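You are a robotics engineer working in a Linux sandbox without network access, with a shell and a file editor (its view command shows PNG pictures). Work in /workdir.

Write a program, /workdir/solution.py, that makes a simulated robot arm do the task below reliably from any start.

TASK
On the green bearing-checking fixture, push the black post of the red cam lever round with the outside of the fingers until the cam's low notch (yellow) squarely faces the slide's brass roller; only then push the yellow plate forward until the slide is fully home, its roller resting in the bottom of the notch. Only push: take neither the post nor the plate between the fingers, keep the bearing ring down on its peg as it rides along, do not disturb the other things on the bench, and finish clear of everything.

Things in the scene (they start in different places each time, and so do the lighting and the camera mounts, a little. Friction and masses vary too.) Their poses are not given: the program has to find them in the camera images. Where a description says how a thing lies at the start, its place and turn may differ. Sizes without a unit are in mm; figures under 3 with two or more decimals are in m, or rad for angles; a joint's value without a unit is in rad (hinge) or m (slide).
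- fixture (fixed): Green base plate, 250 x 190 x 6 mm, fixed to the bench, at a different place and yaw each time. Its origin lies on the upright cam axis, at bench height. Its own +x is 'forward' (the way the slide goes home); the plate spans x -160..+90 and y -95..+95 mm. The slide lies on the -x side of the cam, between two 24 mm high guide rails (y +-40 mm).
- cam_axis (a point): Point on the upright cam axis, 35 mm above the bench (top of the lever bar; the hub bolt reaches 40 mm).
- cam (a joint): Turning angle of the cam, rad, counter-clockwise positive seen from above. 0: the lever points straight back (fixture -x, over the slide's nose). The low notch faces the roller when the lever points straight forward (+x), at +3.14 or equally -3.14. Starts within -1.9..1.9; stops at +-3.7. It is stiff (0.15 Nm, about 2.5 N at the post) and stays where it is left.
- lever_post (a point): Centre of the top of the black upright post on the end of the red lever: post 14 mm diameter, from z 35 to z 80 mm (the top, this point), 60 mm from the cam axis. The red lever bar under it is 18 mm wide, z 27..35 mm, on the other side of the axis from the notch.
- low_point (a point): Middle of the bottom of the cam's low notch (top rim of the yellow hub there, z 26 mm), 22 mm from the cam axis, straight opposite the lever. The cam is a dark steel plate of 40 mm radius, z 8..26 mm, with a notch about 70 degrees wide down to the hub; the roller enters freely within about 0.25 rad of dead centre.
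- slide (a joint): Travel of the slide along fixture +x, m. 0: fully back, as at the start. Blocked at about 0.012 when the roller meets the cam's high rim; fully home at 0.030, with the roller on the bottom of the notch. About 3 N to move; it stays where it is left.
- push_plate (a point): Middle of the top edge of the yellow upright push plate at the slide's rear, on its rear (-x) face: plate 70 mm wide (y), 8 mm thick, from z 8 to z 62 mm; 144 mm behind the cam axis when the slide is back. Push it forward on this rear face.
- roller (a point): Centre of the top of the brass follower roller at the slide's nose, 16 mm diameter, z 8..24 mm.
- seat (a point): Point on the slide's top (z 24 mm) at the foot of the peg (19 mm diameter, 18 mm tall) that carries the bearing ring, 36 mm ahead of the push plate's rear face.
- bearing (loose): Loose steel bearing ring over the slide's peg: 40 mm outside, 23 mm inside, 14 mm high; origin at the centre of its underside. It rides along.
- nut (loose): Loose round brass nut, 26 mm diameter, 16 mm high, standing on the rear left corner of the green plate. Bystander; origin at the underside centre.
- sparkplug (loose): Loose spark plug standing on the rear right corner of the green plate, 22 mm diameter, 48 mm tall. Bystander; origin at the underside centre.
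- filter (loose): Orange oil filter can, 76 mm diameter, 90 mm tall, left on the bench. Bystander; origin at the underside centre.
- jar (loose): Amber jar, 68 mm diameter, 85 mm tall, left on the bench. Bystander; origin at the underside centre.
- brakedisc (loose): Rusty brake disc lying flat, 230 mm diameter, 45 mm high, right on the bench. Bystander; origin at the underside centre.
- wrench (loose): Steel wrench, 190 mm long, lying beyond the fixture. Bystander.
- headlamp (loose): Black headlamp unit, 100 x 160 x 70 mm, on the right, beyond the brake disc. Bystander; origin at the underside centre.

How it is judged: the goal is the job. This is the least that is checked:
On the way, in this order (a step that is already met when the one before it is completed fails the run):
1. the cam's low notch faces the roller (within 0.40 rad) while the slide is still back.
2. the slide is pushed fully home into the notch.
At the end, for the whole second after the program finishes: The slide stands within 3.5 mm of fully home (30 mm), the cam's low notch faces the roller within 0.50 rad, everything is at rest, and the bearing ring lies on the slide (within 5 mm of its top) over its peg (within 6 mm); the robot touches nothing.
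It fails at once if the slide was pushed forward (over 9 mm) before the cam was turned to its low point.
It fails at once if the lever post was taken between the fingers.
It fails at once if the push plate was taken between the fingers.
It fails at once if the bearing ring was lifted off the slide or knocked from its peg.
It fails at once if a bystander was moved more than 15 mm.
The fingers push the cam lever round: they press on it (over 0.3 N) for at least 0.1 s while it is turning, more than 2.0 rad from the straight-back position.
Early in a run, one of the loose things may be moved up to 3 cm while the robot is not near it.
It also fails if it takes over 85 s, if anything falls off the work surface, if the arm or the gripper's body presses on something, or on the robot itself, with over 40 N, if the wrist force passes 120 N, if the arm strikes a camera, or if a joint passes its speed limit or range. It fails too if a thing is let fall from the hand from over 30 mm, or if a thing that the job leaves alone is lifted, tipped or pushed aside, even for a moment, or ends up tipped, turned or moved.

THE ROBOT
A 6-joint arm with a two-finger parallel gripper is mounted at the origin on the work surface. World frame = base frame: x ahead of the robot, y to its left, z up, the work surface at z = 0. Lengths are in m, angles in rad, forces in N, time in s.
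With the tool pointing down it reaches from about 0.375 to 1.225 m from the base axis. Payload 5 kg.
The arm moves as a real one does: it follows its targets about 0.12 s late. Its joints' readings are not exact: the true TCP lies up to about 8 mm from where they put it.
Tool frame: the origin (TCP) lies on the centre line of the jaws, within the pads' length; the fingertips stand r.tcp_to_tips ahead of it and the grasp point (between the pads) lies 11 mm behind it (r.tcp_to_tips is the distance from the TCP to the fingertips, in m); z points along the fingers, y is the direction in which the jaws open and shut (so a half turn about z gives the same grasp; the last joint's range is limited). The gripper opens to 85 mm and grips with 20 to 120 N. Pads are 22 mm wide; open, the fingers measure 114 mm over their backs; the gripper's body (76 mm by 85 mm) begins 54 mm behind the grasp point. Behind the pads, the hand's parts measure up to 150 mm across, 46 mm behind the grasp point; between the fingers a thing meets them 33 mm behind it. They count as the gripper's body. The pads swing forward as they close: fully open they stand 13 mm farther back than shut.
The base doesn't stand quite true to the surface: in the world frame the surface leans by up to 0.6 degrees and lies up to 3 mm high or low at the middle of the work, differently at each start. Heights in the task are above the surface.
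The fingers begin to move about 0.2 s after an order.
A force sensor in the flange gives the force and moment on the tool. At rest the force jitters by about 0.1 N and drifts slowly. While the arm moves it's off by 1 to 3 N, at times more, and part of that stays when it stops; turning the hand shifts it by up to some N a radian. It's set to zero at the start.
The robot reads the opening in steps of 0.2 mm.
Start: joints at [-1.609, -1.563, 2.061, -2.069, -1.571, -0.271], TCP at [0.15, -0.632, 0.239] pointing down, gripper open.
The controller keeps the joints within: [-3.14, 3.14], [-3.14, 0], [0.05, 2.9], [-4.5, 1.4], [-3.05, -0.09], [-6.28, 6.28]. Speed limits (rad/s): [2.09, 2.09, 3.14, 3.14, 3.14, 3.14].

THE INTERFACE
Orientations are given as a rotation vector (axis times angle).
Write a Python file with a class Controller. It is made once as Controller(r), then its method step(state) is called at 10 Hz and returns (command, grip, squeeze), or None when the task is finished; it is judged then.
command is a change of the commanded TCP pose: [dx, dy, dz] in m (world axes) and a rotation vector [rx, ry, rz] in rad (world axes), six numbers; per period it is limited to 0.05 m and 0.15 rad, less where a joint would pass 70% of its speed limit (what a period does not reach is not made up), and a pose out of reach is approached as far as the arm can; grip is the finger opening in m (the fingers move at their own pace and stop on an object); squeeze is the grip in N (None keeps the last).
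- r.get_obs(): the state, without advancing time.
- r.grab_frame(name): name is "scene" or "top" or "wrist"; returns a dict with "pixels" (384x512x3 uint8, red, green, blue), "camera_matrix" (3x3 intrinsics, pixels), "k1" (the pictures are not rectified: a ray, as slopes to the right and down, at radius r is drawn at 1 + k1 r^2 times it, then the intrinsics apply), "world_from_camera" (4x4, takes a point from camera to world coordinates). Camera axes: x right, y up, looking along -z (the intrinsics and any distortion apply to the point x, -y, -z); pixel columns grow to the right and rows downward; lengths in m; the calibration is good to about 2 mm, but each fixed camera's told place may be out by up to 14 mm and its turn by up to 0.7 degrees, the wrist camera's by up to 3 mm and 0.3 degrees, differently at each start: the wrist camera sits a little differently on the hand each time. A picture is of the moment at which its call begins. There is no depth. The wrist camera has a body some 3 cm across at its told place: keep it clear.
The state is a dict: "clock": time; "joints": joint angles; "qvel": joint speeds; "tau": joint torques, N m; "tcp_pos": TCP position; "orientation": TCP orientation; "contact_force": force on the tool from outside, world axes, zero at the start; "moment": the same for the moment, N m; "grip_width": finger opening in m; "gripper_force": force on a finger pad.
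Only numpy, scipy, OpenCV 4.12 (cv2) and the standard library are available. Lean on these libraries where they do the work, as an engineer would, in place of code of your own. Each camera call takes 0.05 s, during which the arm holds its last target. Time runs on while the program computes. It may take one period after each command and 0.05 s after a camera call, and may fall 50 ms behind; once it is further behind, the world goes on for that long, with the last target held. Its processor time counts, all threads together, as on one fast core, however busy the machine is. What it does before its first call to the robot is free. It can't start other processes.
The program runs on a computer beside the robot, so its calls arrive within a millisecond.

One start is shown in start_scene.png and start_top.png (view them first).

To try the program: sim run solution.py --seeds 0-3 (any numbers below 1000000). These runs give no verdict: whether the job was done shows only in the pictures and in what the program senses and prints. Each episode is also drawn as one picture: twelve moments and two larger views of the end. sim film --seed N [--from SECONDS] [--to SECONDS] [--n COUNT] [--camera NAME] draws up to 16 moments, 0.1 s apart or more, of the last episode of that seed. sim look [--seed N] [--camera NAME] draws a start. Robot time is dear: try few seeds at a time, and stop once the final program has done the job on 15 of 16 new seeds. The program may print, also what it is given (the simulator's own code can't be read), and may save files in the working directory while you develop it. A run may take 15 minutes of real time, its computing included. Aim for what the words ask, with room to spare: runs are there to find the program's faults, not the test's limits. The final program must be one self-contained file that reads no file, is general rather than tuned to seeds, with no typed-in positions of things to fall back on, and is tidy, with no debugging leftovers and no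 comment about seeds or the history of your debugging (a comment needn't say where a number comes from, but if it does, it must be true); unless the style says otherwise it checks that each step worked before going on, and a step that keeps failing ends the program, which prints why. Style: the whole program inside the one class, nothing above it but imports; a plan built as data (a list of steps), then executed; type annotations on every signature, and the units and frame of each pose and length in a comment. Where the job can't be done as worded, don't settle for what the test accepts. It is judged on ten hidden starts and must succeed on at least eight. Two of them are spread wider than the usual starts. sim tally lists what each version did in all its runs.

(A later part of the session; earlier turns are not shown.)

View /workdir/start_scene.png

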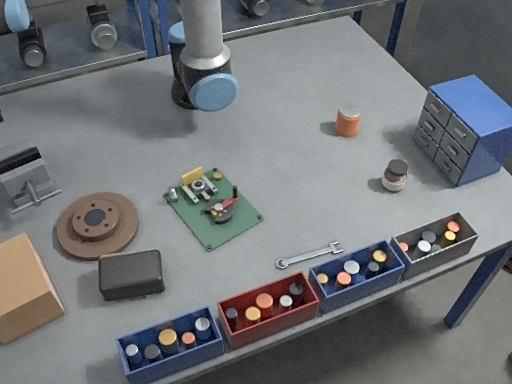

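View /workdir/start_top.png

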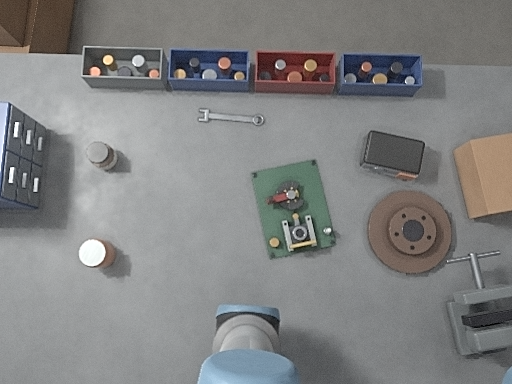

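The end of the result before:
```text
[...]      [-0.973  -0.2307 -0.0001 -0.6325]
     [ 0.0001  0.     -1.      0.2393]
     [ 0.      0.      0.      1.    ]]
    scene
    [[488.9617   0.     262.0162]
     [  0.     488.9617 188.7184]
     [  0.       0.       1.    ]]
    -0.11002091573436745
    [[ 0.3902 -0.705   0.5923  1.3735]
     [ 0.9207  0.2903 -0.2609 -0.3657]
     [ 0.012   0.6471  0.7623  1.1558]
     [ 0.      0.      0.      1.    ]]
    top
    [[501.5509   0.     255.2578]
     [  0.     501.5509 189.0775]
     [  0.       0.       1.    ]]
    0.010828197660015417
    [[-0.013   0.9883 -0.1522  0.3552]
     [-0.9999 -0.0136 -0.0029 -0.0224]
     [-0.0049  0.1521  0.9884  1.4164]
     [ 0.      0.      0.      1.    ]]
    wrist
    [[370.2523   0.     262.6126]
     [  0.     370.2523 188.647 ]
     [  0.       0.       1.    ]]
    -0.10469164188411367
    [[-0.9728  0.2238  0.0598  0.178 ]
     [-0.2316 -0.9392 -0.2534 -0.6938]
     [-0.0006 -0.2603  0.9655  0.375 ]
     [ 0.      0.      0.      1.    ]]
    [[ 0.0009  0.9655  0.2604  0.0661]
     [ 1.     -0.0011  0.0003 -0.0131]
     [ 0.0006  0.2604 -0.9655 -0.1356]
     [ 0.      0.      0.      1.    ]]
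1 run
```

```bash
cd /workdir; cat > dev/p1.py <<'E'
import numpy as np, cv2, pickle
from scipy.spatial.transform import Rotation as R
class Controller:
    def __init__(s,r):
        s.r=r; s.g=s.run(); s.fr=[]
    def step(s,st):
        s.st=st
        return next(s.g,None)
    def rot(s,y): return R.from_euler('z',y)*R.from_euler('x',np.pi)
    def move(s,p,yaw):
        p=np.array(p);p0=s.p.copy();y0=s.y
        n=int(max(np.linalg.norm(p-p0)/0.025,abs(yaw-y0)/0.085,5))+1
        for i in range(1,n+6):
            u=min(i/n,1);u=u*u*(3-2*u)
            q=p0+u*(p-p0);y=y0+u*(yaw-y0)
            c=np.r_[q-s.p,0,0,y-s.y];s.p=q;s.y=y
            yield c,0.0,20
        print(round(s.st['clock'],2),(s.st['tcp_pos']-p)*1e3,(R.from_rotvec(s.st['orientation'])*s.rot(yaw).inv()).as_rotvec(),s.st['contact_force'],s.st['joints'],s.st['grip_width'])
    def snap(s,*ns):
        for n in ns: s.fr.append((n,s.r.grab_frame(n),s.st))
    def run(s):
        np.set_printoptions(precision=3,suppress=True,linewidth=200)
        s.p=s.st['tcp_pos'].copy();M=R.from_rotvec(s.st['orientation']).as_matrix();s.y=np.arctan2(M[1,0],M[0,0])
        s.snap('top','scene');f=s.fr[0][1]
        h=cv2.cvtColor(f['pixels'],cv2.COLOR_RGB2HSV)
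        m=cv2.inRange(h,(50,60,40),(90,255,255))
        c=max(cv2.findContours(m,0,1)[0],key=cv2.contourArea).astype(float)
        u=cv2.undistortPoints(c,f['camera_matrix'],np.array([f['k1'],0,0,0]))[:,0]
        T=f['world_from_camera'];d=np.c_[u[:,0],-u[:,1],-np.ones(len(u))]@T[:3,:3].T
        P=T[:3,3]+d*((0.006-T[2,3])/d[:,2:])
        (cx,cy),(w,hh),a=cv2.minAreaRect(P[:,:2].astype(np.float32))
        a=np.radians(a)+(np.pi/2 if w<hh else 0);a=(a+np.pi/2)%np.pi-np.pi/2
        e=lambda a:np.array([np.cos(a),np.sin(a)])
        o=np.array([cx,cy])+.035*e(a);print(o,a,w,hh)
        yield from s.move([*s.p[:2],.33],s.y)
        yield from s.move([*(o-.066*e(a)),.31],a);s.snap('wrist')
        yield from s.move([*(o-.05*e(a)),.22],a);s.snap('wrist')
        yield from s.move([*(o-.06*e(a)),.115],a);s.snap('wrist','scene')
        yield from s.move([*(o-.02*e(a+1.57)-.035*e(a)),.22],a+1.57);s.snap('wrist')
        yield from s.move([*(o+.06*e(a)),.115],a+3.14);s.snap('wrist')
        pickle.dump((s.fr,o,a),open('dev/f_%d.pkl'%(abs(cx*1e5)%1000),'wb'))
E
sim run dev/p1.py --seeds 0,3,7 || true; ls dev
```

```text
seed 0: ran (13.2 s)
  peaks (forces smoothed over 0.04 s; joint_speed as a share of its limit): {'wrist_N': 1.57, 'joint_speed': 0.39}
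  printed:
    [ 0.624 -0.051] -0.016257400032443137 0.0028516617603600025 0.011563682928681374
    1.2 [-0.003 -0.007  0.011] [-0.  0. -0.] [ 0.162  0.128 -0.462] [-1.609 -1.628  1.951 -1.894 -1.571 -0.271] 0.0
    4.6 [ 0.001 -0.005  0.003] [-0. -0. -0.] [-7.26  -3.776 -0.326] [-0.405 -1.778  2.115 -1.908 -1.571 -0.389] 0.0
    5.75 [ 0.005 -0.004  0.009] [-0. -0.  0.] [-7.271 -3.687  0.184] [-0.394 -1.673  2.204 -2.101 -1.571 -0.378] 0.0
    6.9 [ 0.    -0.001  0.002] [-0. -0.  0.] [-7.489 -3.539  0.443] [-0.401 -1.556  2.325 -2.34  -1.571 -0.384] 0.0
    9.4 [ 0.004 -0.013  0.008] [ 0. -0. -0.] [ -4.178 -12.475  -0.476] [-0.417 -1.643  2.177 -2.104 -1.571 -1.971] 0.0
    11.85 [-0.001 -0.001 -0.   ] [ 0.  0. -0.] [ 4.382 -9.07   0.123] [-0.332 -1.37   2.11  -2.31  -1.571 -3.456] 0.0
seed 3: ran (12.8 s)
  peaks (forces smoothed over 0.04 s; joint_speed as a share of its limit): {'wrist_N': 1.53, 'joint_speed': 0.39}
  printed:
    [ 0.593 -0.142] 0.14080593743012648 0.06204904243350029 0.00822780467569828
    1.2 [0.    0.003 0.001] [-0. -0.  0.] [ 0.128 -0.304 -0.876] [-1.609 -1.628  1.951 -1.894 -1.571 -0.271] 0.0
    4.2 [-0.004  0.     0.004] [-0. -0. -0.] [-1.986 -0.314 -0.293] [-0.602 -1.799  2.131 -1.903 -1.571 -0.743] 0.0
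    5.35 [-0.004 -0.003  0.   ] [-0. -0. -0.] [-1.567  0.033 -0.324] [-0.582 -1.697  2.224 -2.098 -1.571 -0.723] 0.0
    6.5 [-0.006  0.    -0.002] [-0. -0. -0.] [-1.737  0.122  0.189] [-0.594 -1.577  2.346 -2.34  -1.571 -0.735] 0.0
    9.0 [-0.    -0.002  0.01 ] [ 0. -0. -0.] [-1.784 -1.711 -0.958] [-0.591 -1.657  2.189 -2.103 -1.571 -2.302] 0.0
    11.45 [-0.01   0.003 -0.004] [ 0.  0. -0.] [-0.336 -1.968 -0.207] [-0.467 -1.4    2.147 -2.318 -1.571 -3.747] 0.0
seed 7: ran (13.9 s)
  peaks (forces smoothed over 0.04 s; joint_speed as a share of its limit): {'wrist_N': 1.56, 'joint_speed': 0.41}
  printed:
    [0.632 0.141] 0.049164487887087605 0.002928099362179637 0.0028734521474689245
    1.2 [0.006 0.005 0.004] [-0.  0.  0.] [ 0.187  0.337 -0.45 ] [-1.609 -1.628  1.951 -1.894 -1.571 -0.271] 0.0
    5.3 [-0.002  0.011 -0.003] [-0. -0.  0.] [-2.887  0.677  0.192] [-0.065 -1.738  2.083 -1.917 -1.571 -0.114] 0.0
    6.45 [-0.002  0.01  -0.004] [-0. -0.  0.] [-2.904  1.212  0.315] [-0.062 -1.635  2.17  -2.105 -1.571 -0.111] 0.0
    7.6 [ 0.003  0.001 -0.007] [-0. -0. -0.] [-2.743  1.353  0.501] [-0.064 -1.521  2.288 -2.338 -1.571 -0.113] 0.0
    10.1 [ 0.005  0.002 -0.006] [ 0. -0. -0.] [-4.437 -1.906 -0.191] [-0.093 -1.615  2.151 -2.107 -1.571 -1.712] 0.0
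    12.55 [ 0.006  0.006 -0.   ] [ 0.  0. -0.] [-1.493 -3.436  0.091] [-0.044 -1.342  2.072 -2.301 -1.571 -3.233] 0.0
seed 0 drawn, picture: /workdir/pics/film_4_0.png
seed 3 drawn, picture: /workdir/pics/film_4_3.png
seed 7 drawn, picture: /workdir/pics/film_4_7.png
3 run
f_657.pkl
f_855.pkl
f_945.pkl
p0.py
p1.py
```

```bash
cd /workdir; cat > dev/v.py <<'E'
import pickle,glob,cv2,numpy as np
rows=[]
for p in sorted(glob.glob('dev/f_*.pkl')):
    fr,o,a=pickle.load(open(p,'rb'));print(p,o,a)
    im=[f['pixels'][...,::-1] for n,f,s in fr]
    h=cv2.cvtColor(fr[0][1]['pixels'],cv2.COLOR_RGB2HSV);m=cv2.inRange(h,(50,60,40),(90,255,255))
    m2=cv2.inRange(h,(50,35,40),(90,255,255));print(np.percentile(h[m2>0],[10,50,90],axis=0))
    rows.append(np.vstack([im[0],cv2.cvtColor(m,8),im[2],im[4]]))
cv2.imwrite('pics/m.png',np.hstack(rows))
E
python3 dev/v.py
```

View /workdir/pics/m.png

```text
dev/f_657.pkl [0.63153398 0.14061483] 0.049164487887087605
[[ 73.  36.  84.]
 [ 74.  42. 139.]
 [ 75.  46. 148.]]
dev/f_855.pkl [ 0.59321333 -0.14234806] 0.14080593743012648
[[ 71.   41.   84. ]
 [ 72.   52.  130. ]
 [ 73.   56.  139.9]]
dev/f_945.pkl [ 0.62444561 -0.05105403] -0.016257400032443137
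[[ 69.  41.  90.]
 [ 71.  51. 126.]
 [ 72.  55. 133.]]
```

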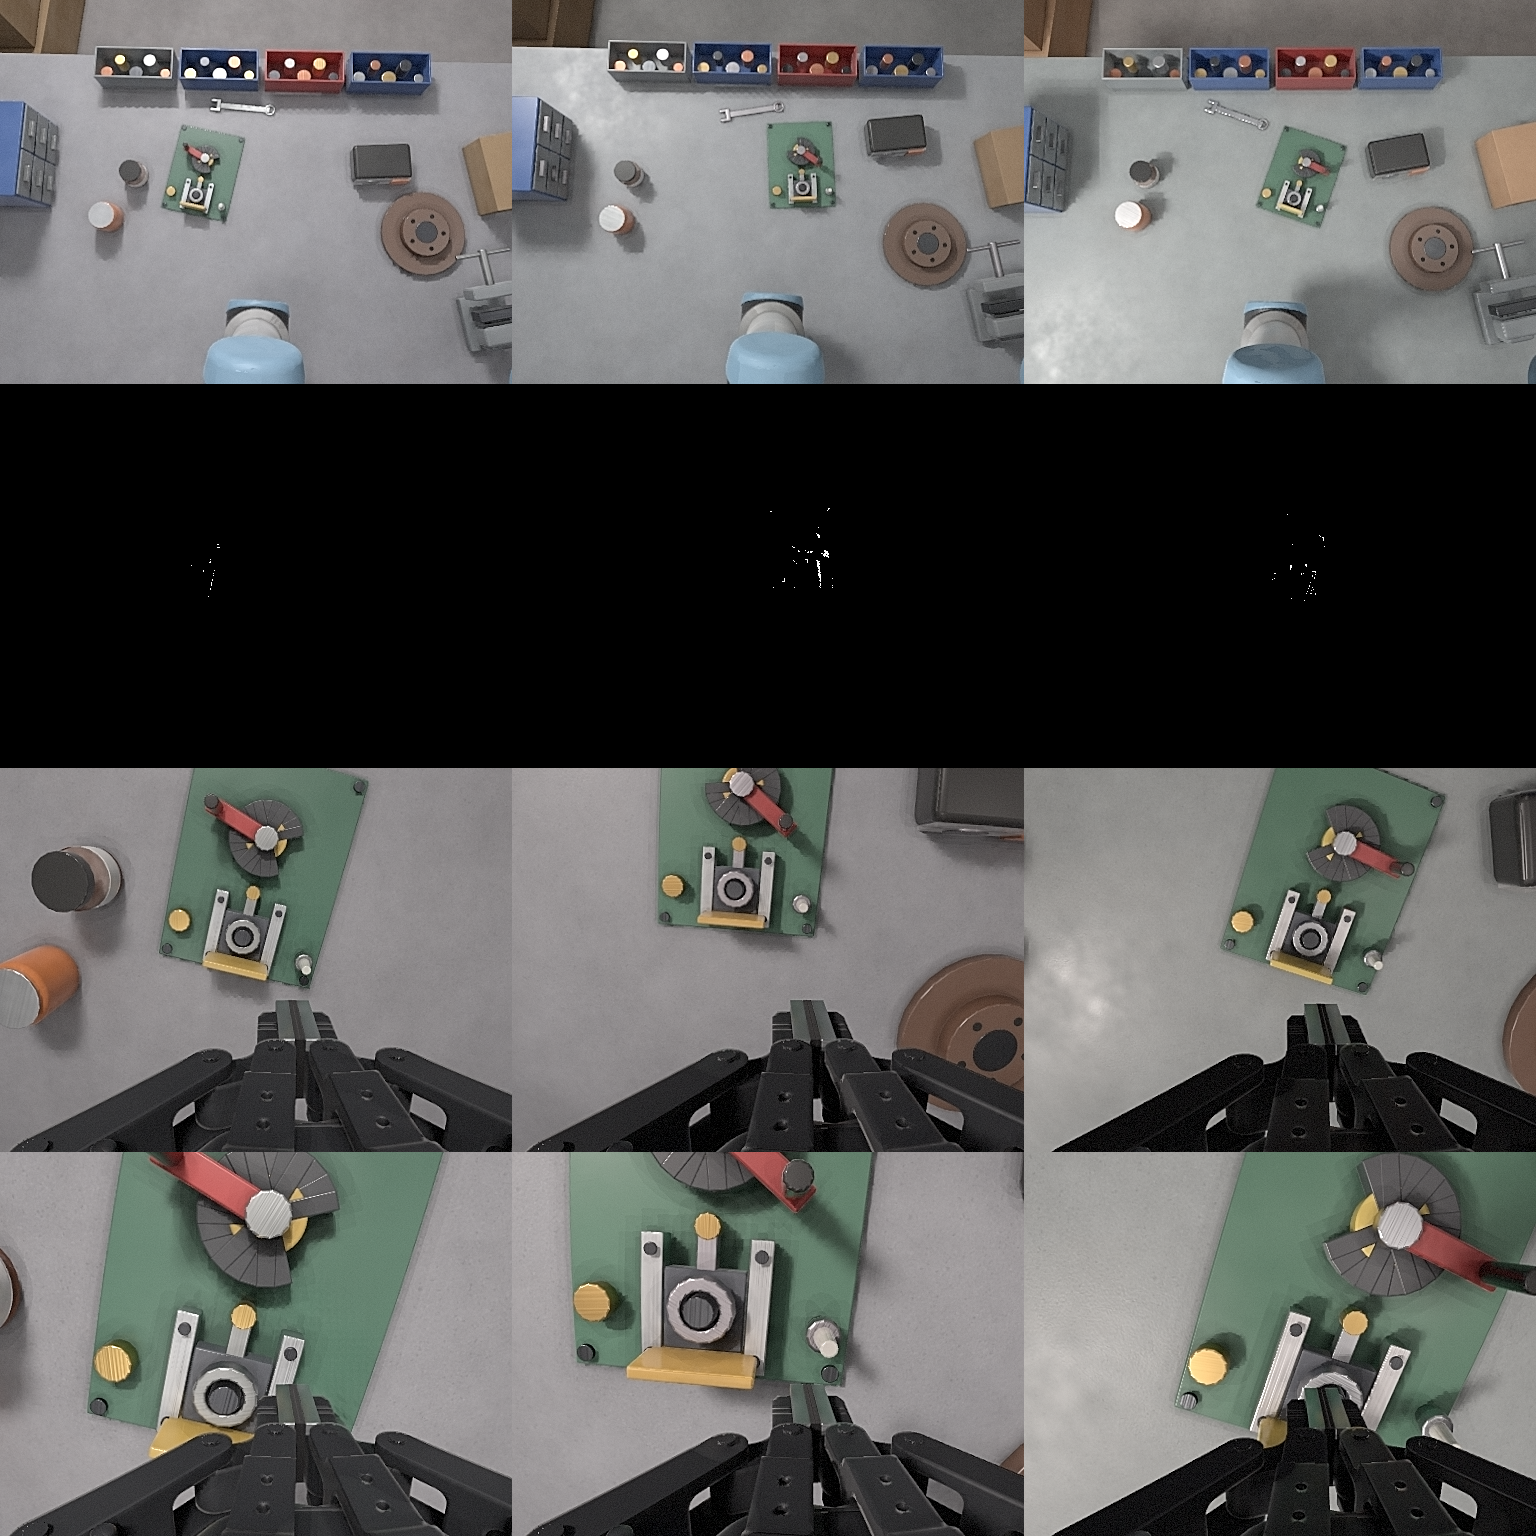

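```bash
cd /workdir; cat > solution.py <<'E'
from typing import Any, Callable, Generator, Iterator, Optional

import cv2
import numpy as np
from scipy.optimize import least_squares
from scipy.spatial.transform import Rotation


class Controller:
    """Turns the cam's notch to the roller, then pushes the slide home.

    The gripper stays shut, and both pushes are made with the back of one pad.

    Units: lengths in m, angles in rad, forces in N, times in s.
    World frame: the robot's base frame, z up.
    Fixture frame: origin on the cam axis at bench height, +x forward, z up.
    A pose is [x, y, z, yaw] in the world frame. A hand pose is that of the TCP,
    pointing down, and its yaw is the heading of the tool's x axis.
    Whatever moves the arm is a generator that yields one command per period.
    """

    # The fixture (m, fixture frame).
    BASE_CENTRE = np.array([-0.035, 0.0, 0.006])  # middle of the green top face
    BASE_HALF = np.array([0.125, 0.095])          # its half sizes in x and y
    LEVER_TOP = 0.035
    POST_ARM = 0.060                              # from the cam axis to the post
    POST_RADIUS = 0.007
    POST_TOP = 0.080
    PLATE_BACK_X = -0.144                         # push plate's rear face, slide back
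    PLATE_TOP = 0.062
    SLIDE_HOME = 0.030

    # The hand (m from the TCP, tool frame).
    PAD_BACK = 0.007        # along y to the back of a shut pad
    VIEW_AHEAD = 0.035      # along x to the middle of the wrist camera's free view

    # Heights and clearances (m).
    TRANSIT_Z = 0.31        # TCP, world frame, leaving the start
    LOOK_Z = 0.27           # TCP, fixture frame, taking pictures
    CLEAR_Z = 0.11          # TCP, fixture frame, above every part of the fixture
    OVERLAP = 0.012         # of the fingertips below the top of what they push
    STANDOFF = 0.012        # gap to the pushed thing while going down or up
    CREEP_ZONE = 0.005      # on either side of home, where the stop is felt for

    # Timing (s), mean speeds (m/s; TURN_SPEED in rad/s) and hand yaw range (rad, world).
    PERIOD = 0.1
    SETTLE_TIME = 0.4
    LAST_TRY_TIME = 68.0
    FREE_SPEED = 0.22
    NEAR_SPEED = 0.04
    PUSH_SPEED = 0.015
    CREEP_SPEED = 0.003
    TURN_SPEED = 0.9
    YAW_RANGE = 4.0

    # Forces (N); the limits are changes since the start of a move.
    SQUEEZE = 60.0
    BUMP_FORCE = 10.0
    JAM_FORCE = 25.0
    STOP_FORCE = 6.0

    # What counts as done (CAM_* in rad, the others in m).
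    CAM_SQUARE = 0.07
    CAM_FREE = 0.20
    SLIDE_TOLERANCE = 0.002
    VIEW_AGREEMENT = 0.018
    ARRIVAL_TOLERANCE = 0.003

    def __init__(self, r: Any) -> None:
        self.r = r
        self.state = r.get_obs()
        tool_x = Rotation.from_rotvec(self.state["orientation"]).apply([1.0, 0.0, 0.0])
        # Commanded hand pose (m, rad, world frame).
        self.hand = np.append(self.state["tcp_pos"], np.arctan2(tool_x[1], tool_x[0]))
        self.fixture: Optional[np.ndarray] = None  # pose (m, rad, world frame)
        self.cam: Optional[float] = None           # rad from straight back, -pi..pi
        self.slide: Optional[float] = None         # travel (m) along fixture +x
        # Each step: name, action, check, tries.
        plan = [
            ("find the fixture", self._go_to_fixture, self._check_in_view, 3),
            ("measure the fixture", self._measure_fixture, self._check_slide_back, 2),
            ("turn the cam", self._turn_cam, self._check_cam_square, 4),
            ("push the slide home", self._push_slide, self._check_slide_home, 3),
        ]
        self.commands = self._execute(plan)

    def step(self, state: dict) -> Optional[tuple[np.ndarray, float, float]]:
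        self.state = state
        command = next(self.commands, None)
        return None if command is None else (command, 0.0, self.SQUEEZE)

    def _execute(self, plan: list[tuple[str, Callable, Callable, int]]) -> Iterator[np.ndarray]:
        """Runs the steps in order; an action or check raises RuntimeError when it fails."""
        for name, action, check, tries in plan:
            for attempt in range(1, tries + 1):
                try:
                    yield from action()
                    yield from check()
                    break
                except RuntimeError as fault:
                    yield from self._rise()
                    if attempt == tries or self.state["clock"] > self.LAST_TRY_TIME:
                        print(f"Stopped: could not {name}: {fault}.")
                        return
                    print(f"Trying again to {name}: {fault}.")
        print(f"Done: notch {self._cam_to_go():+.3f} rad from square, "
              f"slide at {self.slide * 1000:.1f} mm.")

    # ---------------------------------------------------------------- steps

    def _go_to_fixture(self) -> Iterator[np.ndarray]:
        """Finds the fixture roughly with the top camera and takes the hand over it."""
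        if self.fixture is None:
            self.fixture = self._find_fixture(self.r.grab_frame("top"))
        yield from self._travel(np.array([*self.hand[:2], self.TRANSIT_Z, self.hand[3]]))
        yield from self._travel(self._look_pose(self._side_yaw()))

    def _check_in_view(self) -> Iterator[np.ndarray]:
        yield from self._settle()
        self.fixture = self._fit_fixture(self.r.grab_frame("wrist"))

    def _measure_fixture(self) -> Iterator[np.ndarray]:
        """Averages two views half a turn apart, which cancels the camera's sideways error."""
        yaw = self._side_yaw()
        first = yield from self._inspect(yaw)
        second = yield from self._inspect(yaw - np.copysign(np.pi, yaw))
        if np.linalg.norm(first[:3] - second[:3]) > self.VIEW_AGREEMENT:
            raise RuntimeError("two views of it disagree")
        self.fixture = (first + second) / 2

    def _check_slide_back(self) -> Iterator[np.ndarray]:
        yield from self._inspect(self._side_yaw())
        if abs(self.slide) > 2 * self.SLIDE_TOLERANCE:
            raise RuntimeError(f"the slide is seen at {self.slide * 1000:.1f} mm, not back")

    def _turn_cam(self) -> Iterator[np.ndarray]:
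        """Pushes the post the shorter way round, the hand turning with the lever."""
        start, sweep = self.cam, self._cam_to_go()
        yaw = self._nearest_yaw(self.fixture[3] + start, sweep)

        def behind_post(share: float, gap: float = 0.0) -> np.ndarray:
            # Hand pose (world) at a share of the sweep, the pad `gap` m from the post.
            trail = np.copysign(self.POST_RADIUS + self.PAD_BACK + gap, sweep)
            point = Rotation.from_euler("z", start + share * sweep).apply(
                [-self.POST_ARM, trail, self._push_height(self.POST_TOP)])
            return np.append(self._to_world(self.fixture, point), yaw + share * sweep)

        yield from self._descend(behind_post(0.0, self.STANDOFF))
        yield from self._line(behind_post(0.0), self.PUSH_SPEED, self.JAM_FORCE)
        duration = 1.0 + abs(sweep) * self.POST_ARM / self.NEAR_SPEED
        yield from self._follow(behind_post, duration, self.JAM_FORCE)
        yield from self._line(behind_post(1.0, self.STANDOFF), self.NEAR_SPEED)
        yield from self._rise()

    def _check_cam_square(self) -> Iterator[np.ndarray]:
        yield from self._inspect(self._side_yaw())
        self._require_notch_within(self.CAM_SQUARE)

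    def _push_slide(self) -> Iterator[np.ndarray]:
        """Pushes the middle of the plate forward until the roller is felt to bottom."""
        self._require_notch_within(self.CAM_FREE)
        yaw = self._side_yaw()
        forward = np.array([np.cos(self.fixture[3]), np.sin(self.fixture[3]), 0.0, 0.0])

        def behind_plate(travel: float) -> np.ndarray:
            # Hand pose (world) with the pad on the plate at a slide travel in m.
            point = [self.PLATE_BACK_X + travel - self.PAD_BACK, 0.0,
                     self._push_height(self.PLATE_TOP)]
            return np.append(self._to_world(self.fixture, np.array(point)), yaw)

        yield from self._descend(behind_plate(self.slide - self.STANDOFF))
        yield from self._line(behind_plate(self.SLIDE_HOME - self.CREEP_ZONE),
                              self.PUSH_SPEED, self.JAM_FORCE)
        bottomed = yield from self._creep(forward, 2 * self.CREEP_ZONE)
        yield from self._line(self.hand - self.STANDOFF * forward, self.NEAR_SPEED)
        yield from self._rise()
        if not bottomed:
            raise RuntimeError("no stop was felt")

    def _check_slide_home(self) -> Iterator[np.ndarray]:
        yield from self._inspect(self._side_yaw())
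        self._require_notch_within(self.CAM_FREE)
        if abs(self.slide - self.SLIDE_HOME) > self.SLIDE_TOLERANCE:
            raise RuntimeError(f"the slide stands at {self.slide * 1000:.1f} mm")

    def _inspect(self, yaw: float) -> Generator[np.ndarray, None, np.ndarray]:
        """Reads cam and slide from above at a hand yaw; returns the fixture pose (world)."""
        yield from self._travel(self._look_pose(yaw))
        frame = self.r.grab_frame("wrist")
        fixture = self._fit_fixture(frame)
        self.cam = self._read_cam(frame, fixture)
        self.slide = self._read_slide(frame, fixture)
        return fixture

    def _cam_to_go(self) -> float:
        """The shorter turn (rad, counter-clockwise positive) that squares the notch."""
        return float(np.copysign(np.pi, self.cam) - self.cam)

    def _require_notch_within(self, tolerance: float) -> None:
        if abs(self._cam_to_go()) > tolerance:
            raise RuntimeError(f"the notch is {self._cam_to_go():+.2f} rad from the roller")

    # ------------------------------------------------------------- geometry

    @staticmethod
    def _to_world(fixture: np.ndarray, points: np.ndarray) -> np.ndarray:
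        """Takes points (m) from the fixture frame to the world frame."""
        return Rotation.from_euler("z", fixture[3]).apply(points) + fixture[:3]

    def _push_height(self, top: float) -> float:
        """TCP height for pushing a thing whose top is at `top` (both m, fixture frame)."""
        return top - self.OVERLAP + self.r.tcp_to_tips

    def _nearest_yaw(self, yaw: float, sweep: float = 0.0) -> float:
        """The nearest hand yaw (rad, world), give or take half turns, with room for `sweep`."""
        options = yaw + np.pi * np.arange(-4, 5)
        options = options[np.maximum(abs(options), abs(options + sweep)) < self.YAW_RANGE]
        return float(options[np.argmin(abs(options - self.hand[3]))])

    def _side_yaw(self) -> float:
        """Hand yaw (rad, world) at which the back of a pad faces fixture +x."""
        return self._nearest_yaw(self.fixture[3] + np.pi / 2)

    def _look_pose(self, yaw: float) -> np.ndarray:
        """Hand pose (world) from which the wrist camera sees the whole base plate."""
        centre = self._to_world(self.fixture, np.append(self.BASE_CENTRE[:2], self.LOOK_Z))
        return np.append(centre - self.VIEW_AHEAD * np.array([np.cos(yaw), np.sin(yaw), 0.0]), yaw)

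    # --------------------------------------------------------------- motion

    def _command(self, pose: np.ndarray) -> np.ndarray:
        """The command that takes the commanded hand pose to `pose` (world)."""
        change, self.hand = pose - self.hand, pose
        return np.array([*change[:3], 0.0, 0.0, change[3]])

    def _settle(self) -> Iterator[np.ndarray]:
        for _ in range(round(self.SETTLE_TIME / self.PERIOD)):
            yield np.zeros(6)

    def _follow(self, path: Callable[[float], np.ndarray], duration: float,
                force_limit: float = np.inf) -> Iterator[np.ndarray]:
        """Eases along a path (share 0..1 to hand pose, world) while watching the force."""
        at_start = np.array(self.state["contact_force"])
        for t in np.linspace(0.0, 1.0, int(duration / self.PERIOD) + 2)[1:]:
            yield self._command(path(t * t * (3 - 2 * t)))
            force = np.linalg.norm(self.state["contact_force"] - at_start)
            if force > force_limit:
                raise RuntimeError(f"the hand met an unexpected {force:.0f} N")
        yield from self._settle()

    def _line(self, goal: np.ndarray, speed: float,
              force_limit: float = np.inf) -> Iterator[np.ndarray]:
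        """Moves straight to a hand pose (world) of the same yaw, at a mean speed in m/s."""
        start = self.hand
        yield from self._follow(lambda share: start + share * (goal - start),
                                np.linalg.norm(goal[:3] - start[:3]) / speed, force_limit)

    def _travel(self, goal: np.ndarray) -> Iterator[np.ndarray]:
        """Moves through free air to a hand pose (world), swinging round the robot's base."""
        start, end = (np.array([np.hypot(p[0], p[1]), np.arctan2(p[1], p[0]), p[2], p[3]])
                      for p in (self.hand, goal))

        def swing(share: float) -> np.ndarray:
            reach, bearing, z, yaw = start + share * (end - start)
            return np.array([reach * np.cos(bearing), reach * np.sin(bearing), z, yaw])

        change = goal - self.hand
        yield from self._follow(swing, max(np.linalg.norm(change[:3]) / self.FREE_SPEED,
                                           abs(change[3]) / self.TURN_SPEED, self.SETTLE_TIME))
        if np.linalg.norm(self.state["tcp_pos"] - goal[:3]) > self.ARRIVAL_TOLERANCE:
            self.hand = np.append(self.state["tcp_pos"], goal[3])
            raise RuntimeError("the arm did not reach its goal")

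    def _descend(self, goal: np.ndarray) -> Iterator[np.ndarray]:
        """Goes over a hand pose (world), then gently straight down to it."""
        yield from self._travel(np.array([*goal[:2], self.fixture[2] + self.CLEAR_Z, goal[3]]))
        yield from self._line(goal, self.NEAR_SPEED, self.BUMP_FORCE)

    def _rise(self) -> Iterator[np.ndarray]:
        """Goes straight up until the fingers are clear of the fixture."""
        goal = self.hand.copy()
        if self.fixture is not None:
            goal[2] = max(goal[2], self.fixture[2] + self.CLEAR_Z)
        yield from self._line(goal, 2 * self.NEAR_SPEED)

    def _creep(self, direction: np.ndarray, distance: float) -> Generator[np.ndarray, None, bool]:
        """Creeps up to `distance` m along a unit pose change (world); true if a stop is felt."""
        at_start = np.array(self.state["contact_force"])
        stride = self.CREEP_SPEED * self.PERIOD
        for _ in range(round(distance / stride)):
            yield self._command(self.hand + stride * direction)
            if (at_start - self.state["contact_force"]) @ direction[:3] > self.STOP_FORCE:
                return True
        return False

    # --------------------------------------------------------------- vision

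    @staticmethod
    def _colour_map(frame: dict, colour: str) -> np.ndarray:
        """How green, red or yellow each pixel is, taking the bench as neutral grey."""
        image = frame["pixels"].astype(np.float32)
        sparse = image[::4, ::4].reshape(-1, 3) + 1.0
        bright = sparse[sparse.sum(axis=1) >= np.median(sparse.sum(axis=1))]
        red, green, blue = cv2.split(
            image / np.median(bright / bright.mean(axis=1, keepdims=True), axis=0))
        excess = {"green": green - np.maximum(red, blue),
                  "red": red - green - abs(green - blue),
                  "yellow": np.minimum(red, green) - blue}[colour]
        return excess / (red + green + blue + 60.0)  # the constant quiets dark pixels

    @staticmethod
    def _back_project(frame: dict, pixels: np.ndarray, z: float) -> np.ndarray:
        """The points (m, world frame) at world height z that are seen at the given pixels."""
        slopes = cv2.undistortPoints(pixels.reshape(-1, 1, 2).astype(float), frame["camera_matrix"],
                                     np.array([frame["k1"], 0.0, 0.0, 0.0]))[:, 0]
        camera = frame["world_from_camera"]
        rays = np.c_[slopes[:, 0], -slopes[:, 1], -np.ones(len(slopes))] @ camera[:3, :3].T
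        return camera[:3, 3] + rays * (z - camera[2, 3]) / rays[:, 2:]

    def _sample(self, frame: dict, colour: str, fixture: np.ndarray,
                x: np.ndarray, y: np.ndarray, z: float) -> np.ndarray:
        """A colour's strength on a grid of points x, y at height z (m, fixture frame)."""
        points = self._to_world(fixture, np.c_[x.ravel(), y.ravel(), np.full(x.size, z)])
        camera = frame["world_from_camera"]
        seen = (points - camera[:3, 3]) @ camera[:3, :3] * [1.0, -1.0, -1.0]
        pixels, _ = cv2.projectPoints(seen, np.zeros(3), np.zeros(3), frame["camera_matrix"],
                                      np.array([frame["k1"], 0.0, 0.0, 0.0]))
        return cv2.remap(self._colour_map(frame, colour),
                         pixels.reshape(*x.shape, 2).astype(np.float32), None, cv2.INTER_LINEAR)

    def _green_outlines(self, frame: dict) -> list[np.ndarray]:
        """Outlines (pixels) of the green patches in a picture, the largest first."""
        green = cv2.GaussianBlur(self._colour_map(frame, "green"), (0, 0), 0.8)
        typical = np.median(green[green >= 0.5 * max(np.percentile(green, 99.5), 0.0)])
        outlines, _ = cv2.findContours((green > 0.5 * typical).astype(np.uint8),
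                                       cv2.RETR_EXTERNAL, cv2.CHAIN_APPROX_NONE)
        outlines = [outline[:, 0] for outline in outlines if cv2.contourArea(outline) > 500]
        if not outlines:
            raise RuntimeError("nothing green is in view")
        return sorted(outlines, key=cv2.contourArea, reverse=True)

    def _find_fixture(self, frame: dict) -> np.ndarray:
        """Rough fixture pose (world): a green rectangle of the right size, yellow at its rear."""
        x, y = np.meshgrid(self.PLATE_BACK_X + np.linspace(-0.01, 0.025, 15),
                           np.linspace(-0.03, 0.03, 15))
        for outline in self._green_outlines(frame):
            points = self._back_project(frame, outline, self.BASE_CENTRE[2])
            centre, size, degrees = cv2.minAreaRect(points[:, :2].astype(np.float32))
            if not np.allclose([max(size), min(size)], 2 * self.BASE_HALF, rtol=0.15):
                continue
            along = np.radians(degrees) - (np.pi / 2 if size[0] < size[1] else 0.0)
            poses = [np.append(self._to_world(np.array([*centre, self.BASE_CENTRE[2], yaw]),
                                              -self.BASE_CENTRE), yaw)
                     for yaw in (along, along - np.copysign(np.pi, along))]
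            return max(poses, key=lambda pose: self._sample(
                frame, "yellow", pose, x, y, self.PLATE_TOP).mean())
        raise RuntimeError("no green plate of the right size is in view")

    def _fit_fixture(self, frame: dict) -> np.ndarray:
        """Fixture pose (world), refined by fitting the base plate's edges to a wrist picture."""
        outline = self._green_outlines(frame)[0]
        limits = np.array(frame["pixels"].shape[1::-1]) - 3
        hull = cv2.convexHull(outline)
        depth = np.array([cv2.pointPolygonTest(hull, p, True) for p in outline.astype(float)])
        edge = outline[(depth < 4) & np.all((outline > 2) & (outline < limits), axis=1)]
        if len(edge) < 300:
            raise RuntimeError("too little of the green plate's edge is in view")

        def misfit(pose: np.ndarray) -> np.ndarray:
            # Distance (m) of each edge point outside the plate's rectangle.
            points = self._back_project(frame, edge, pose[2] + self.BASE_CENTRE[2])
            local = Rotation.from_euler("z", -pose[3]).apply(points - pose[:3]) - self.BASE_CENTRE
            return (abs(local[:, :2]) - self.BASE_HALF).max(axis=1)

        rough = least_squares(misfit, self.fixture, loss="soft_l1", f_scale=0.005)
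        fine = least_squares(misfit, rough.x, loss="cauchy", f_scale=0.001)
        if np.mean(abs(fine.fun) < 0.002) < 0.7 or abs(fine.x[2]) > 0.025:
            raise RuntimeError("the green outline does not fit the plate")
        return fine.x

    def _read_cam(self, frame: dict, fixture: np.ndarray) -> float:
        """Cam angle (rad): the direction of the red bar between the hub bolt and the post."""
        angles = np.linspace(-np.pi, np.pi, 360, endpoint=False)
        radii = np.linspace(0.022, 0.044, 12)  # m from the cam axis
        red = self._sample(frame, "red", fixture, -np.outer(np.cos(angles), radii),
                           -np.outer(np.sin(angles), radii), self.LEVER_TOP)
        cover = (red > max(0.5 * np.percentile(red, 96), 0.03)).mean(axis=1)
        resultant = np.mean(cover * np.exp(1j * angles))
        if abs(resultant) < max(0.04, 0.8 * cover.mean()):
            raise RuntimeError("the red lever cannot be made out")
        return float(np.angle(resultant))

    def _read_slide(self, frame: dict, fixture: np.ndarray) -> float:
        """Slide travel (m along fixture +x), from the rear top edge of the yellow plate."""
        travels = np.arange(-0.012, self.SLIDE_HOME + 0.015, 0.0001)
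        x, y = np.meshgrid(self.PLATE_BACK_X + travels, np.linspace(-0.025, 0.025, 11))
        yellow = np.median(self._sample(frame, "yellow", fixture, x, y, self.PLATE_TOP), axis=0)
        if yellow.max() < 0.04:
            raise RuntimeError("the yellow plate cannot be made out")
        return float(travels[np.argmax(yellow > 0.4 * yellow.max())])
E
cat > dev/off.py <<'E'
import pickle,glob,sys,time,numpy as np
sys.path.insert(0,'.');from solution import Controller as C
np.set_printoptions(precision=4,suppress=True)
for p in sorted(glob.glob(sys.argv[1])):
    fr=pickle.load(open(p,'rb'))[0];c=C.__new__(C);c.fixture=c._find_fixture(fr[0][1]);print(p,c.fixture)
    for n,f,s in fr:
        if n!='wrist':continue
        t=time.time()
        try:
            x=c._fit_fixture(f);print('  ',s['tcp_pos'][2].round(3),x,end=' ');print(round(c._read_cam(f,x),3),round(c._read_slide(f,x),4),round(time.time()-t,3))
        except RuntimeError as e:print('  ',e)
E
python3 dev/off.py 'dev/f_*.pkl'
```

```text
dev/f_657.pkl [ 0.6459  0.1516  0.     -0.1889]
   0.31 [ 0.6516  0.1517  0.0046 -0.1925] -1.867 -0.0027 0.031
   0.22 [ 0.6516  0.152   0.0052 -0.1921] -1.873 -0.0023 0.026
   0.115 [ 0.6518  0.1523  0.0058 -0.193 ] -1.874 0.0203 0.028
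   0.22 [ 0.6512  0.1496  0.0054 -0.1935] -1.863 -0.0027 0.027
   0.115 [ 0.6517  0.1497  0.0059 -0.1877]    the yellow plate cannot be made out
dev/f_855.pkl [ 0.6577 -0.0919  0.      0.0569]
   0.31 [ 0.6612 -0.0853  0.0006  0.0533] 0.897 -0.0035 0.026
   0.22 [ 0.6616 -0.0851  0.0008  0.054 ] 0.89 -0.0021 0.027
   0.115 [ 0.6617 -0.0851  0.0009  0.053 ] 0.805 -0.0016 0.029
   0.22 [ 0.6605 -0.0861  0.0023  0.0536] 0.883 -0.0027 0.028
   0.115 [ 0.6335 -0.0877  0.0002  0.054 ]    the yellow plate cannot be made out
dev/f_945.pkl [ 0.6434 -0.0938  0.     -0.3455]
   0.31 [ 0.6395 -0.0984  0.0043 -0.3386] 1.466 -0.0022 0.025
   0.22 [ 0.6395 -0.0985  0.0048 -0.3374] 1.464 0.0044 0.025
   0.115 [ 0.6391 -0.0982  0.0046 -0.3342]    the yellow plate cannot be made out
   0.22 [ 0.6402 -0.1011  0.0052 -0.3396] 1.479 -0.0021 0.026
   0.115 [ 0.6427 -0.0992  0.0052 -0.3388]    the yellow plate cannot be made out
```

```bash
cd /workdir; cat > dev/ov.py <<'E'
import pickle,glob,sys,time,numpy as np,cv2
sys.path.insert(0,'.');from solution import Controller as C
np.set_printoptions(precision=3,suppress=True,linewidth=200)
rows=[]
for p in sorted(glob.glob('dev/f_*.pkl')):
    fr=pickle.load(open(p,'rb'))[0];c=C.__new__(C);c.fixture=c._find_fixture(fr[0][1])
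    f=fr[6][1];x=c._fit_fixture(f)
    def pr(P):
        P=c._to_world(x,np.array(P,float));T=f['world_from_camera'];s=(P-T[:3,3])@T[:3,:3]*[1,-1,-1]
        return cv2.projectPoints(s,np.zeros(3),np.zeros(3),f['camera_matrix'],np.array([f['k1'],0,0,0]))[0][:,0]
    im=cv2.resize(f['pixels'][...,::-1],None,fx=3,fy=3,interpolation=cv2.INTER_CUBIC)
    a=c._read_cam(f,x);L=np.linspace
    P=[[u,v,.006] for u in L(-.16,.09,12) for v in(-.095,.095)]+[[u,v,.006] for u in(-.16,.09) for v in L(-.095,.095,10)]+[[-.144,v,.062] for v in L(-.035,.035,6)]+[[0,0,.04],[-.06,0,.024],[-.108,0,.042],[-.06*np.cos(a),-.06*np.sin(a),.08]]
    for q in pr(P):cv2.circle(im,tuple(np.round(q*3+1).astype(int)),2,(255,0,255),-1)
    rows.append(im[:750])
    X,Y=np.meshgrid(-.144+np.arange(-.008,.025,.001),L(-.025,.025,11));print(np.median(c._sample(f,'yellow',x,X,Y,.062),0))
cv2.imwrite('pics/m.png',np.vstack(rows[:2]))
E
python3 dev/ov.py
```

View /workdir/pics/m.png

```text
[0.002 0.002 0.002 0.004 0.008 0.033 0.104 0.096 0.097 0.111 0.121 0.126 0.125 0.118 0.124 0.132 0.126 0.126 0.126 0.128 0.12  0.102 0.09  0.069 0.065 0.031 0.018 0.016 0.022 0.016 0.015 0.013 0.009]
[-0.018 -0.017 -0.019 -0.016 -0.006  0.031  0.108  0.097  0.093  0.102  0.113  0.12   0.12   0.112  0.103  0.095  0.07   0.061  0.033  0.01   0.002  0.006  0.004  0.007  0.007  0.006  0.006  0.003
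  0.001  0.002  0.001  0.001  0.002]
[ 0.002 -0.001 -0.005 -0.011 -0.012  0.006  0.064  0.101  0.095  0.119  0.13   0.131  0.122  0.113  0.123  0.13   0.12   0.109  0.098  0.086  0.067  0.059  0.026  0.006 -0.    -0.002 -0.003 -0.001
 -0.002 -0.002 -0.002 -0.003 -0.004]
```

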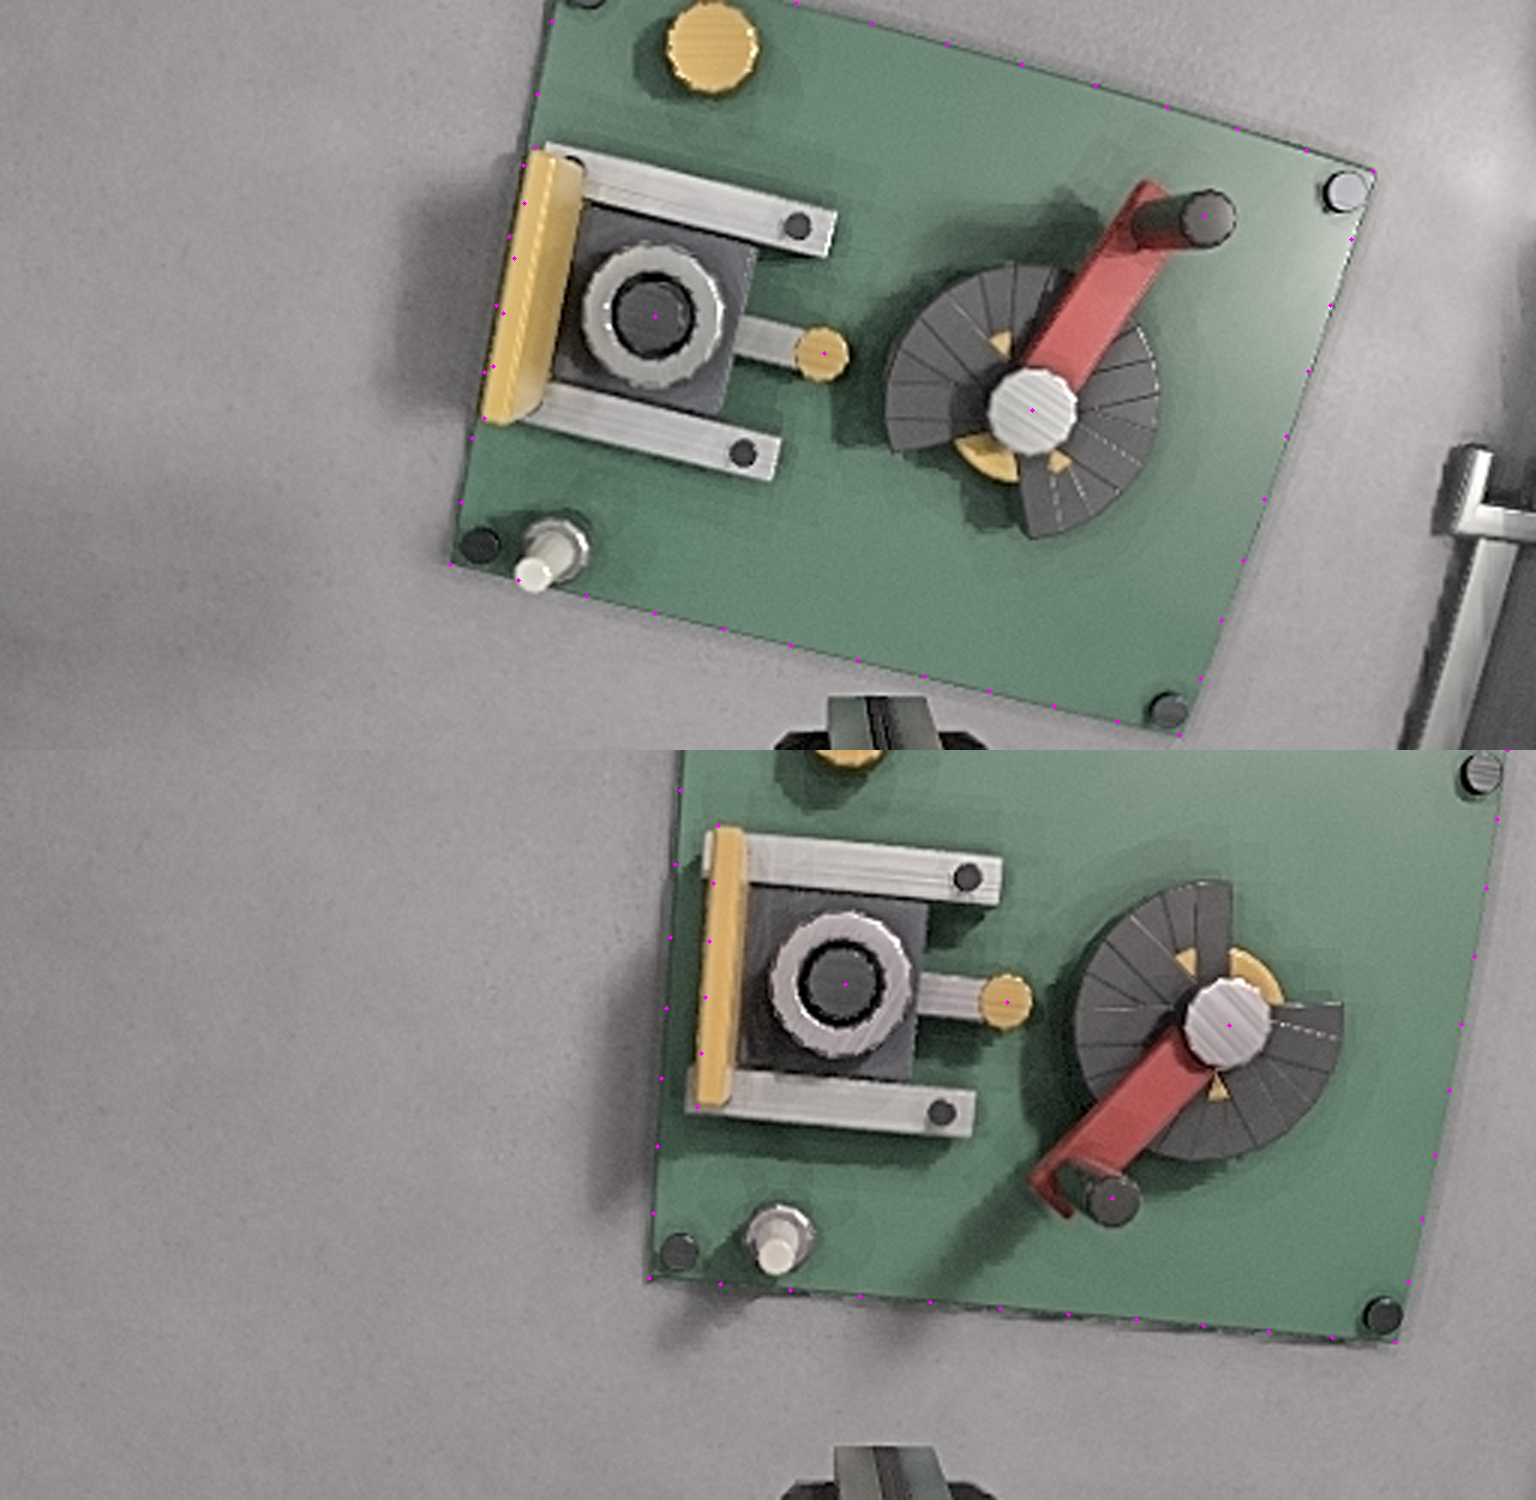

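```bash
cd /workdir; python3 - <<'E'
s=open('solution.py').read()
def rep(a,b):
    global s
    assert s.count(a)==1,a
    s=s.replace(a,b)
rep("""        self.slide: Optional[float] = None         # travel (m) along fixture +x
""","""        self.slide: Optional[float] = None         # travel (m) along fixture +x
        self.slide_zero = 0.0                      # reading (m) with the slide fully back
""")
rep("""        yield from self._inspect(self._side_yaw())
        if abs(self.slide) > 2 * self.SLIDE_TOLERANCE:
            raise RuntimeError(f"the slide is seen at {self.slide * 1000:.1f} mm, not back")
""","""        \"\"\"Confirms that the slide is back, and counts its travel from this reading.\"\"\"
        yield from self._inspect(self._side_yaw())
        if abs(self.slide) > self.BACK_TOLERANCE:
            raise RuntimeError(f"the slide is seen at {self.slide * 1000:.1f} mm, not back")
        self.slide_zero, self.slide = self.slide, 0.0
""")
rep("self._read_slide(frame, fixture)\n","self._read_slide(frame, fixture) - self.slide_zero\n")
rep("    SLIDE_TOLERANCE = 0.002\n","    BACK_TOLERANCE = 0.007\n    HOME_TOLERANCE = 0.002\n")
rep("self.SLIDE_TOLERANCE","self.HOME_TOLERANCE")
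rep("CREEP_ZONE = 0.005","CREEP_ZONE = 0.007")
open('solution.py','w').write(s)
E
cat > dev/log.txt <<'E'

import pickle
Base=Controller
class Rec:
    def __init__(s,r): s.r=r;s.fr=[];s.tcp_to_tips=r.tcp_to_tips
    def get_obs(s): return s.r.get_obs()
    def grab_frame(s,n):
        f=s.r.grab_frame(n);s.fr.append((n,f,s.r.get_obs()));return f
class Controller(Base):
    def __init__(s,r): super().__init__(Rec(r));s.log=[]
    def _inspect(s,yaw):
        x=yield from super()._inspect(yaw)
        print('t %.1f yaw %.2f'%(s.state['clock'],yaw),x.round(4),'cam %.3f slide %.1f'%(s.cam,s.slide*1e3));return x
    def step(s,st):
        c=super().step(st);s.log.append((st,s.hand.copy()))
        if c is None:
            n='dev/r_%d.pkl'%(abs(s.fixture[0]*1e7)%10000);print(n)
            pickle.dump((s.r.fr,s.log,s.fixture),open(n,'wb'))
        return c
E
cat solution.py dev/log.txt > dev/t.py; sim run dev/t.py --seeds 0-1
```

```text
seed 0: ran (56.55 s)
  peaks (forces smoothed over 0.04 s; joint_speed as a share of its limit): {'wrist_N': 4.26, 'joint_speed': 0.45}
  printed:
    t 6.2 yaw -1.91 [ 0.643  -0.0985  0.0044 -0.3427] cam 1.453 slide -2.2
    t 10.2 yaw 1.23 [ 0.6392 -0.1013  0.0041 -0.3394] cam 1.475 slide -1.7
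    t 11.1 yaw 1.23 [ 0.6392 -0.1013  0.0044 -0.3393] cam 1.474 slide -1.6
    t 22.6 yaw 1.23 [ 0.6391 -0.1012  0.0043 -0.3394] cam -3.061 slide 0.1
    Trying again to turn the cam: the notch is -0.08 rad from the roller.
    t 33.4 yaw 1.23 [ 0.6392 -0.1013  0.0043 -0.339 ] cam 3.012 slide -0.1
    Trying again to turn the cam: the notch is +0.13 rad from the roller.
    t 44.0 yaw 1.23 [ 0.6392 -0.1012  0.0044 -0.3393] cam -3.061 slide 0.1
    Trying again to turn the cam: the notch is -0.08 rad from the roller.
    t 54.7 yaw 1.23 [ 0.6392 -0.1012  0.0043 -0.3392] cam 3.016 slide -0.1
    Stopped: could not turn the cam: the notch is +0.13 rad from the roller.
    dev/r_622.pkl
seed 1: ran (59.95 s)
  peaks (forces smoothed over 0.04 s; joint_speed as a share of its limit): {'wrist_N': 4.06, 'joint_speed': 0.46}
  printed:
    t 6.6 yaw -1.26 [0.6368 0.0485 0.0027 0.3118] cam 0.090 slide -1.6
    t 10.6 yaw 1.88 [0.6311 0.0436 0.0017 0.3136] cam 0.096 slide -1.4
    t 11.5 yaw 1.88 [0.6311 0.0439 0.0012 0.3131] cam 0.107 slide -1.7
    t 26.1 yaw 1.88 [0.631  0.0438 0.0011 0.3131] cam -3.066 slide 0.1
    Trying again to turn the cam: the notch is -0.08 rad from the roller.
    t 36.7 yaw -1.26 [0.6366 0.0489 0.002  0.3129] cam 3.013 slide 0.0
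    Trying again to turn the cam: the notch is +0.13 rad from the roller.
    t 47.5 yaw -1.26 [0.6366 0.049  0.002  0.3119] cam -3.067 slide 0.0
    Trying again to turn the cam: the notch is -0.07 rad from the roller.
    t 58.1 yaw -1.26 [0.6366 0.0489 0.002  0.3132] cam 3.010 slide 0.0
    Stopped: could not turn the cam: the notch is +0.13 rad from the roller.
    dev/r_9854.pkl
seed 0 drawn, picture: /workdir/pics/film_6_0.png
seed 1 drawn, picture: /workdir/pics/film_6_1.png
2 run
```

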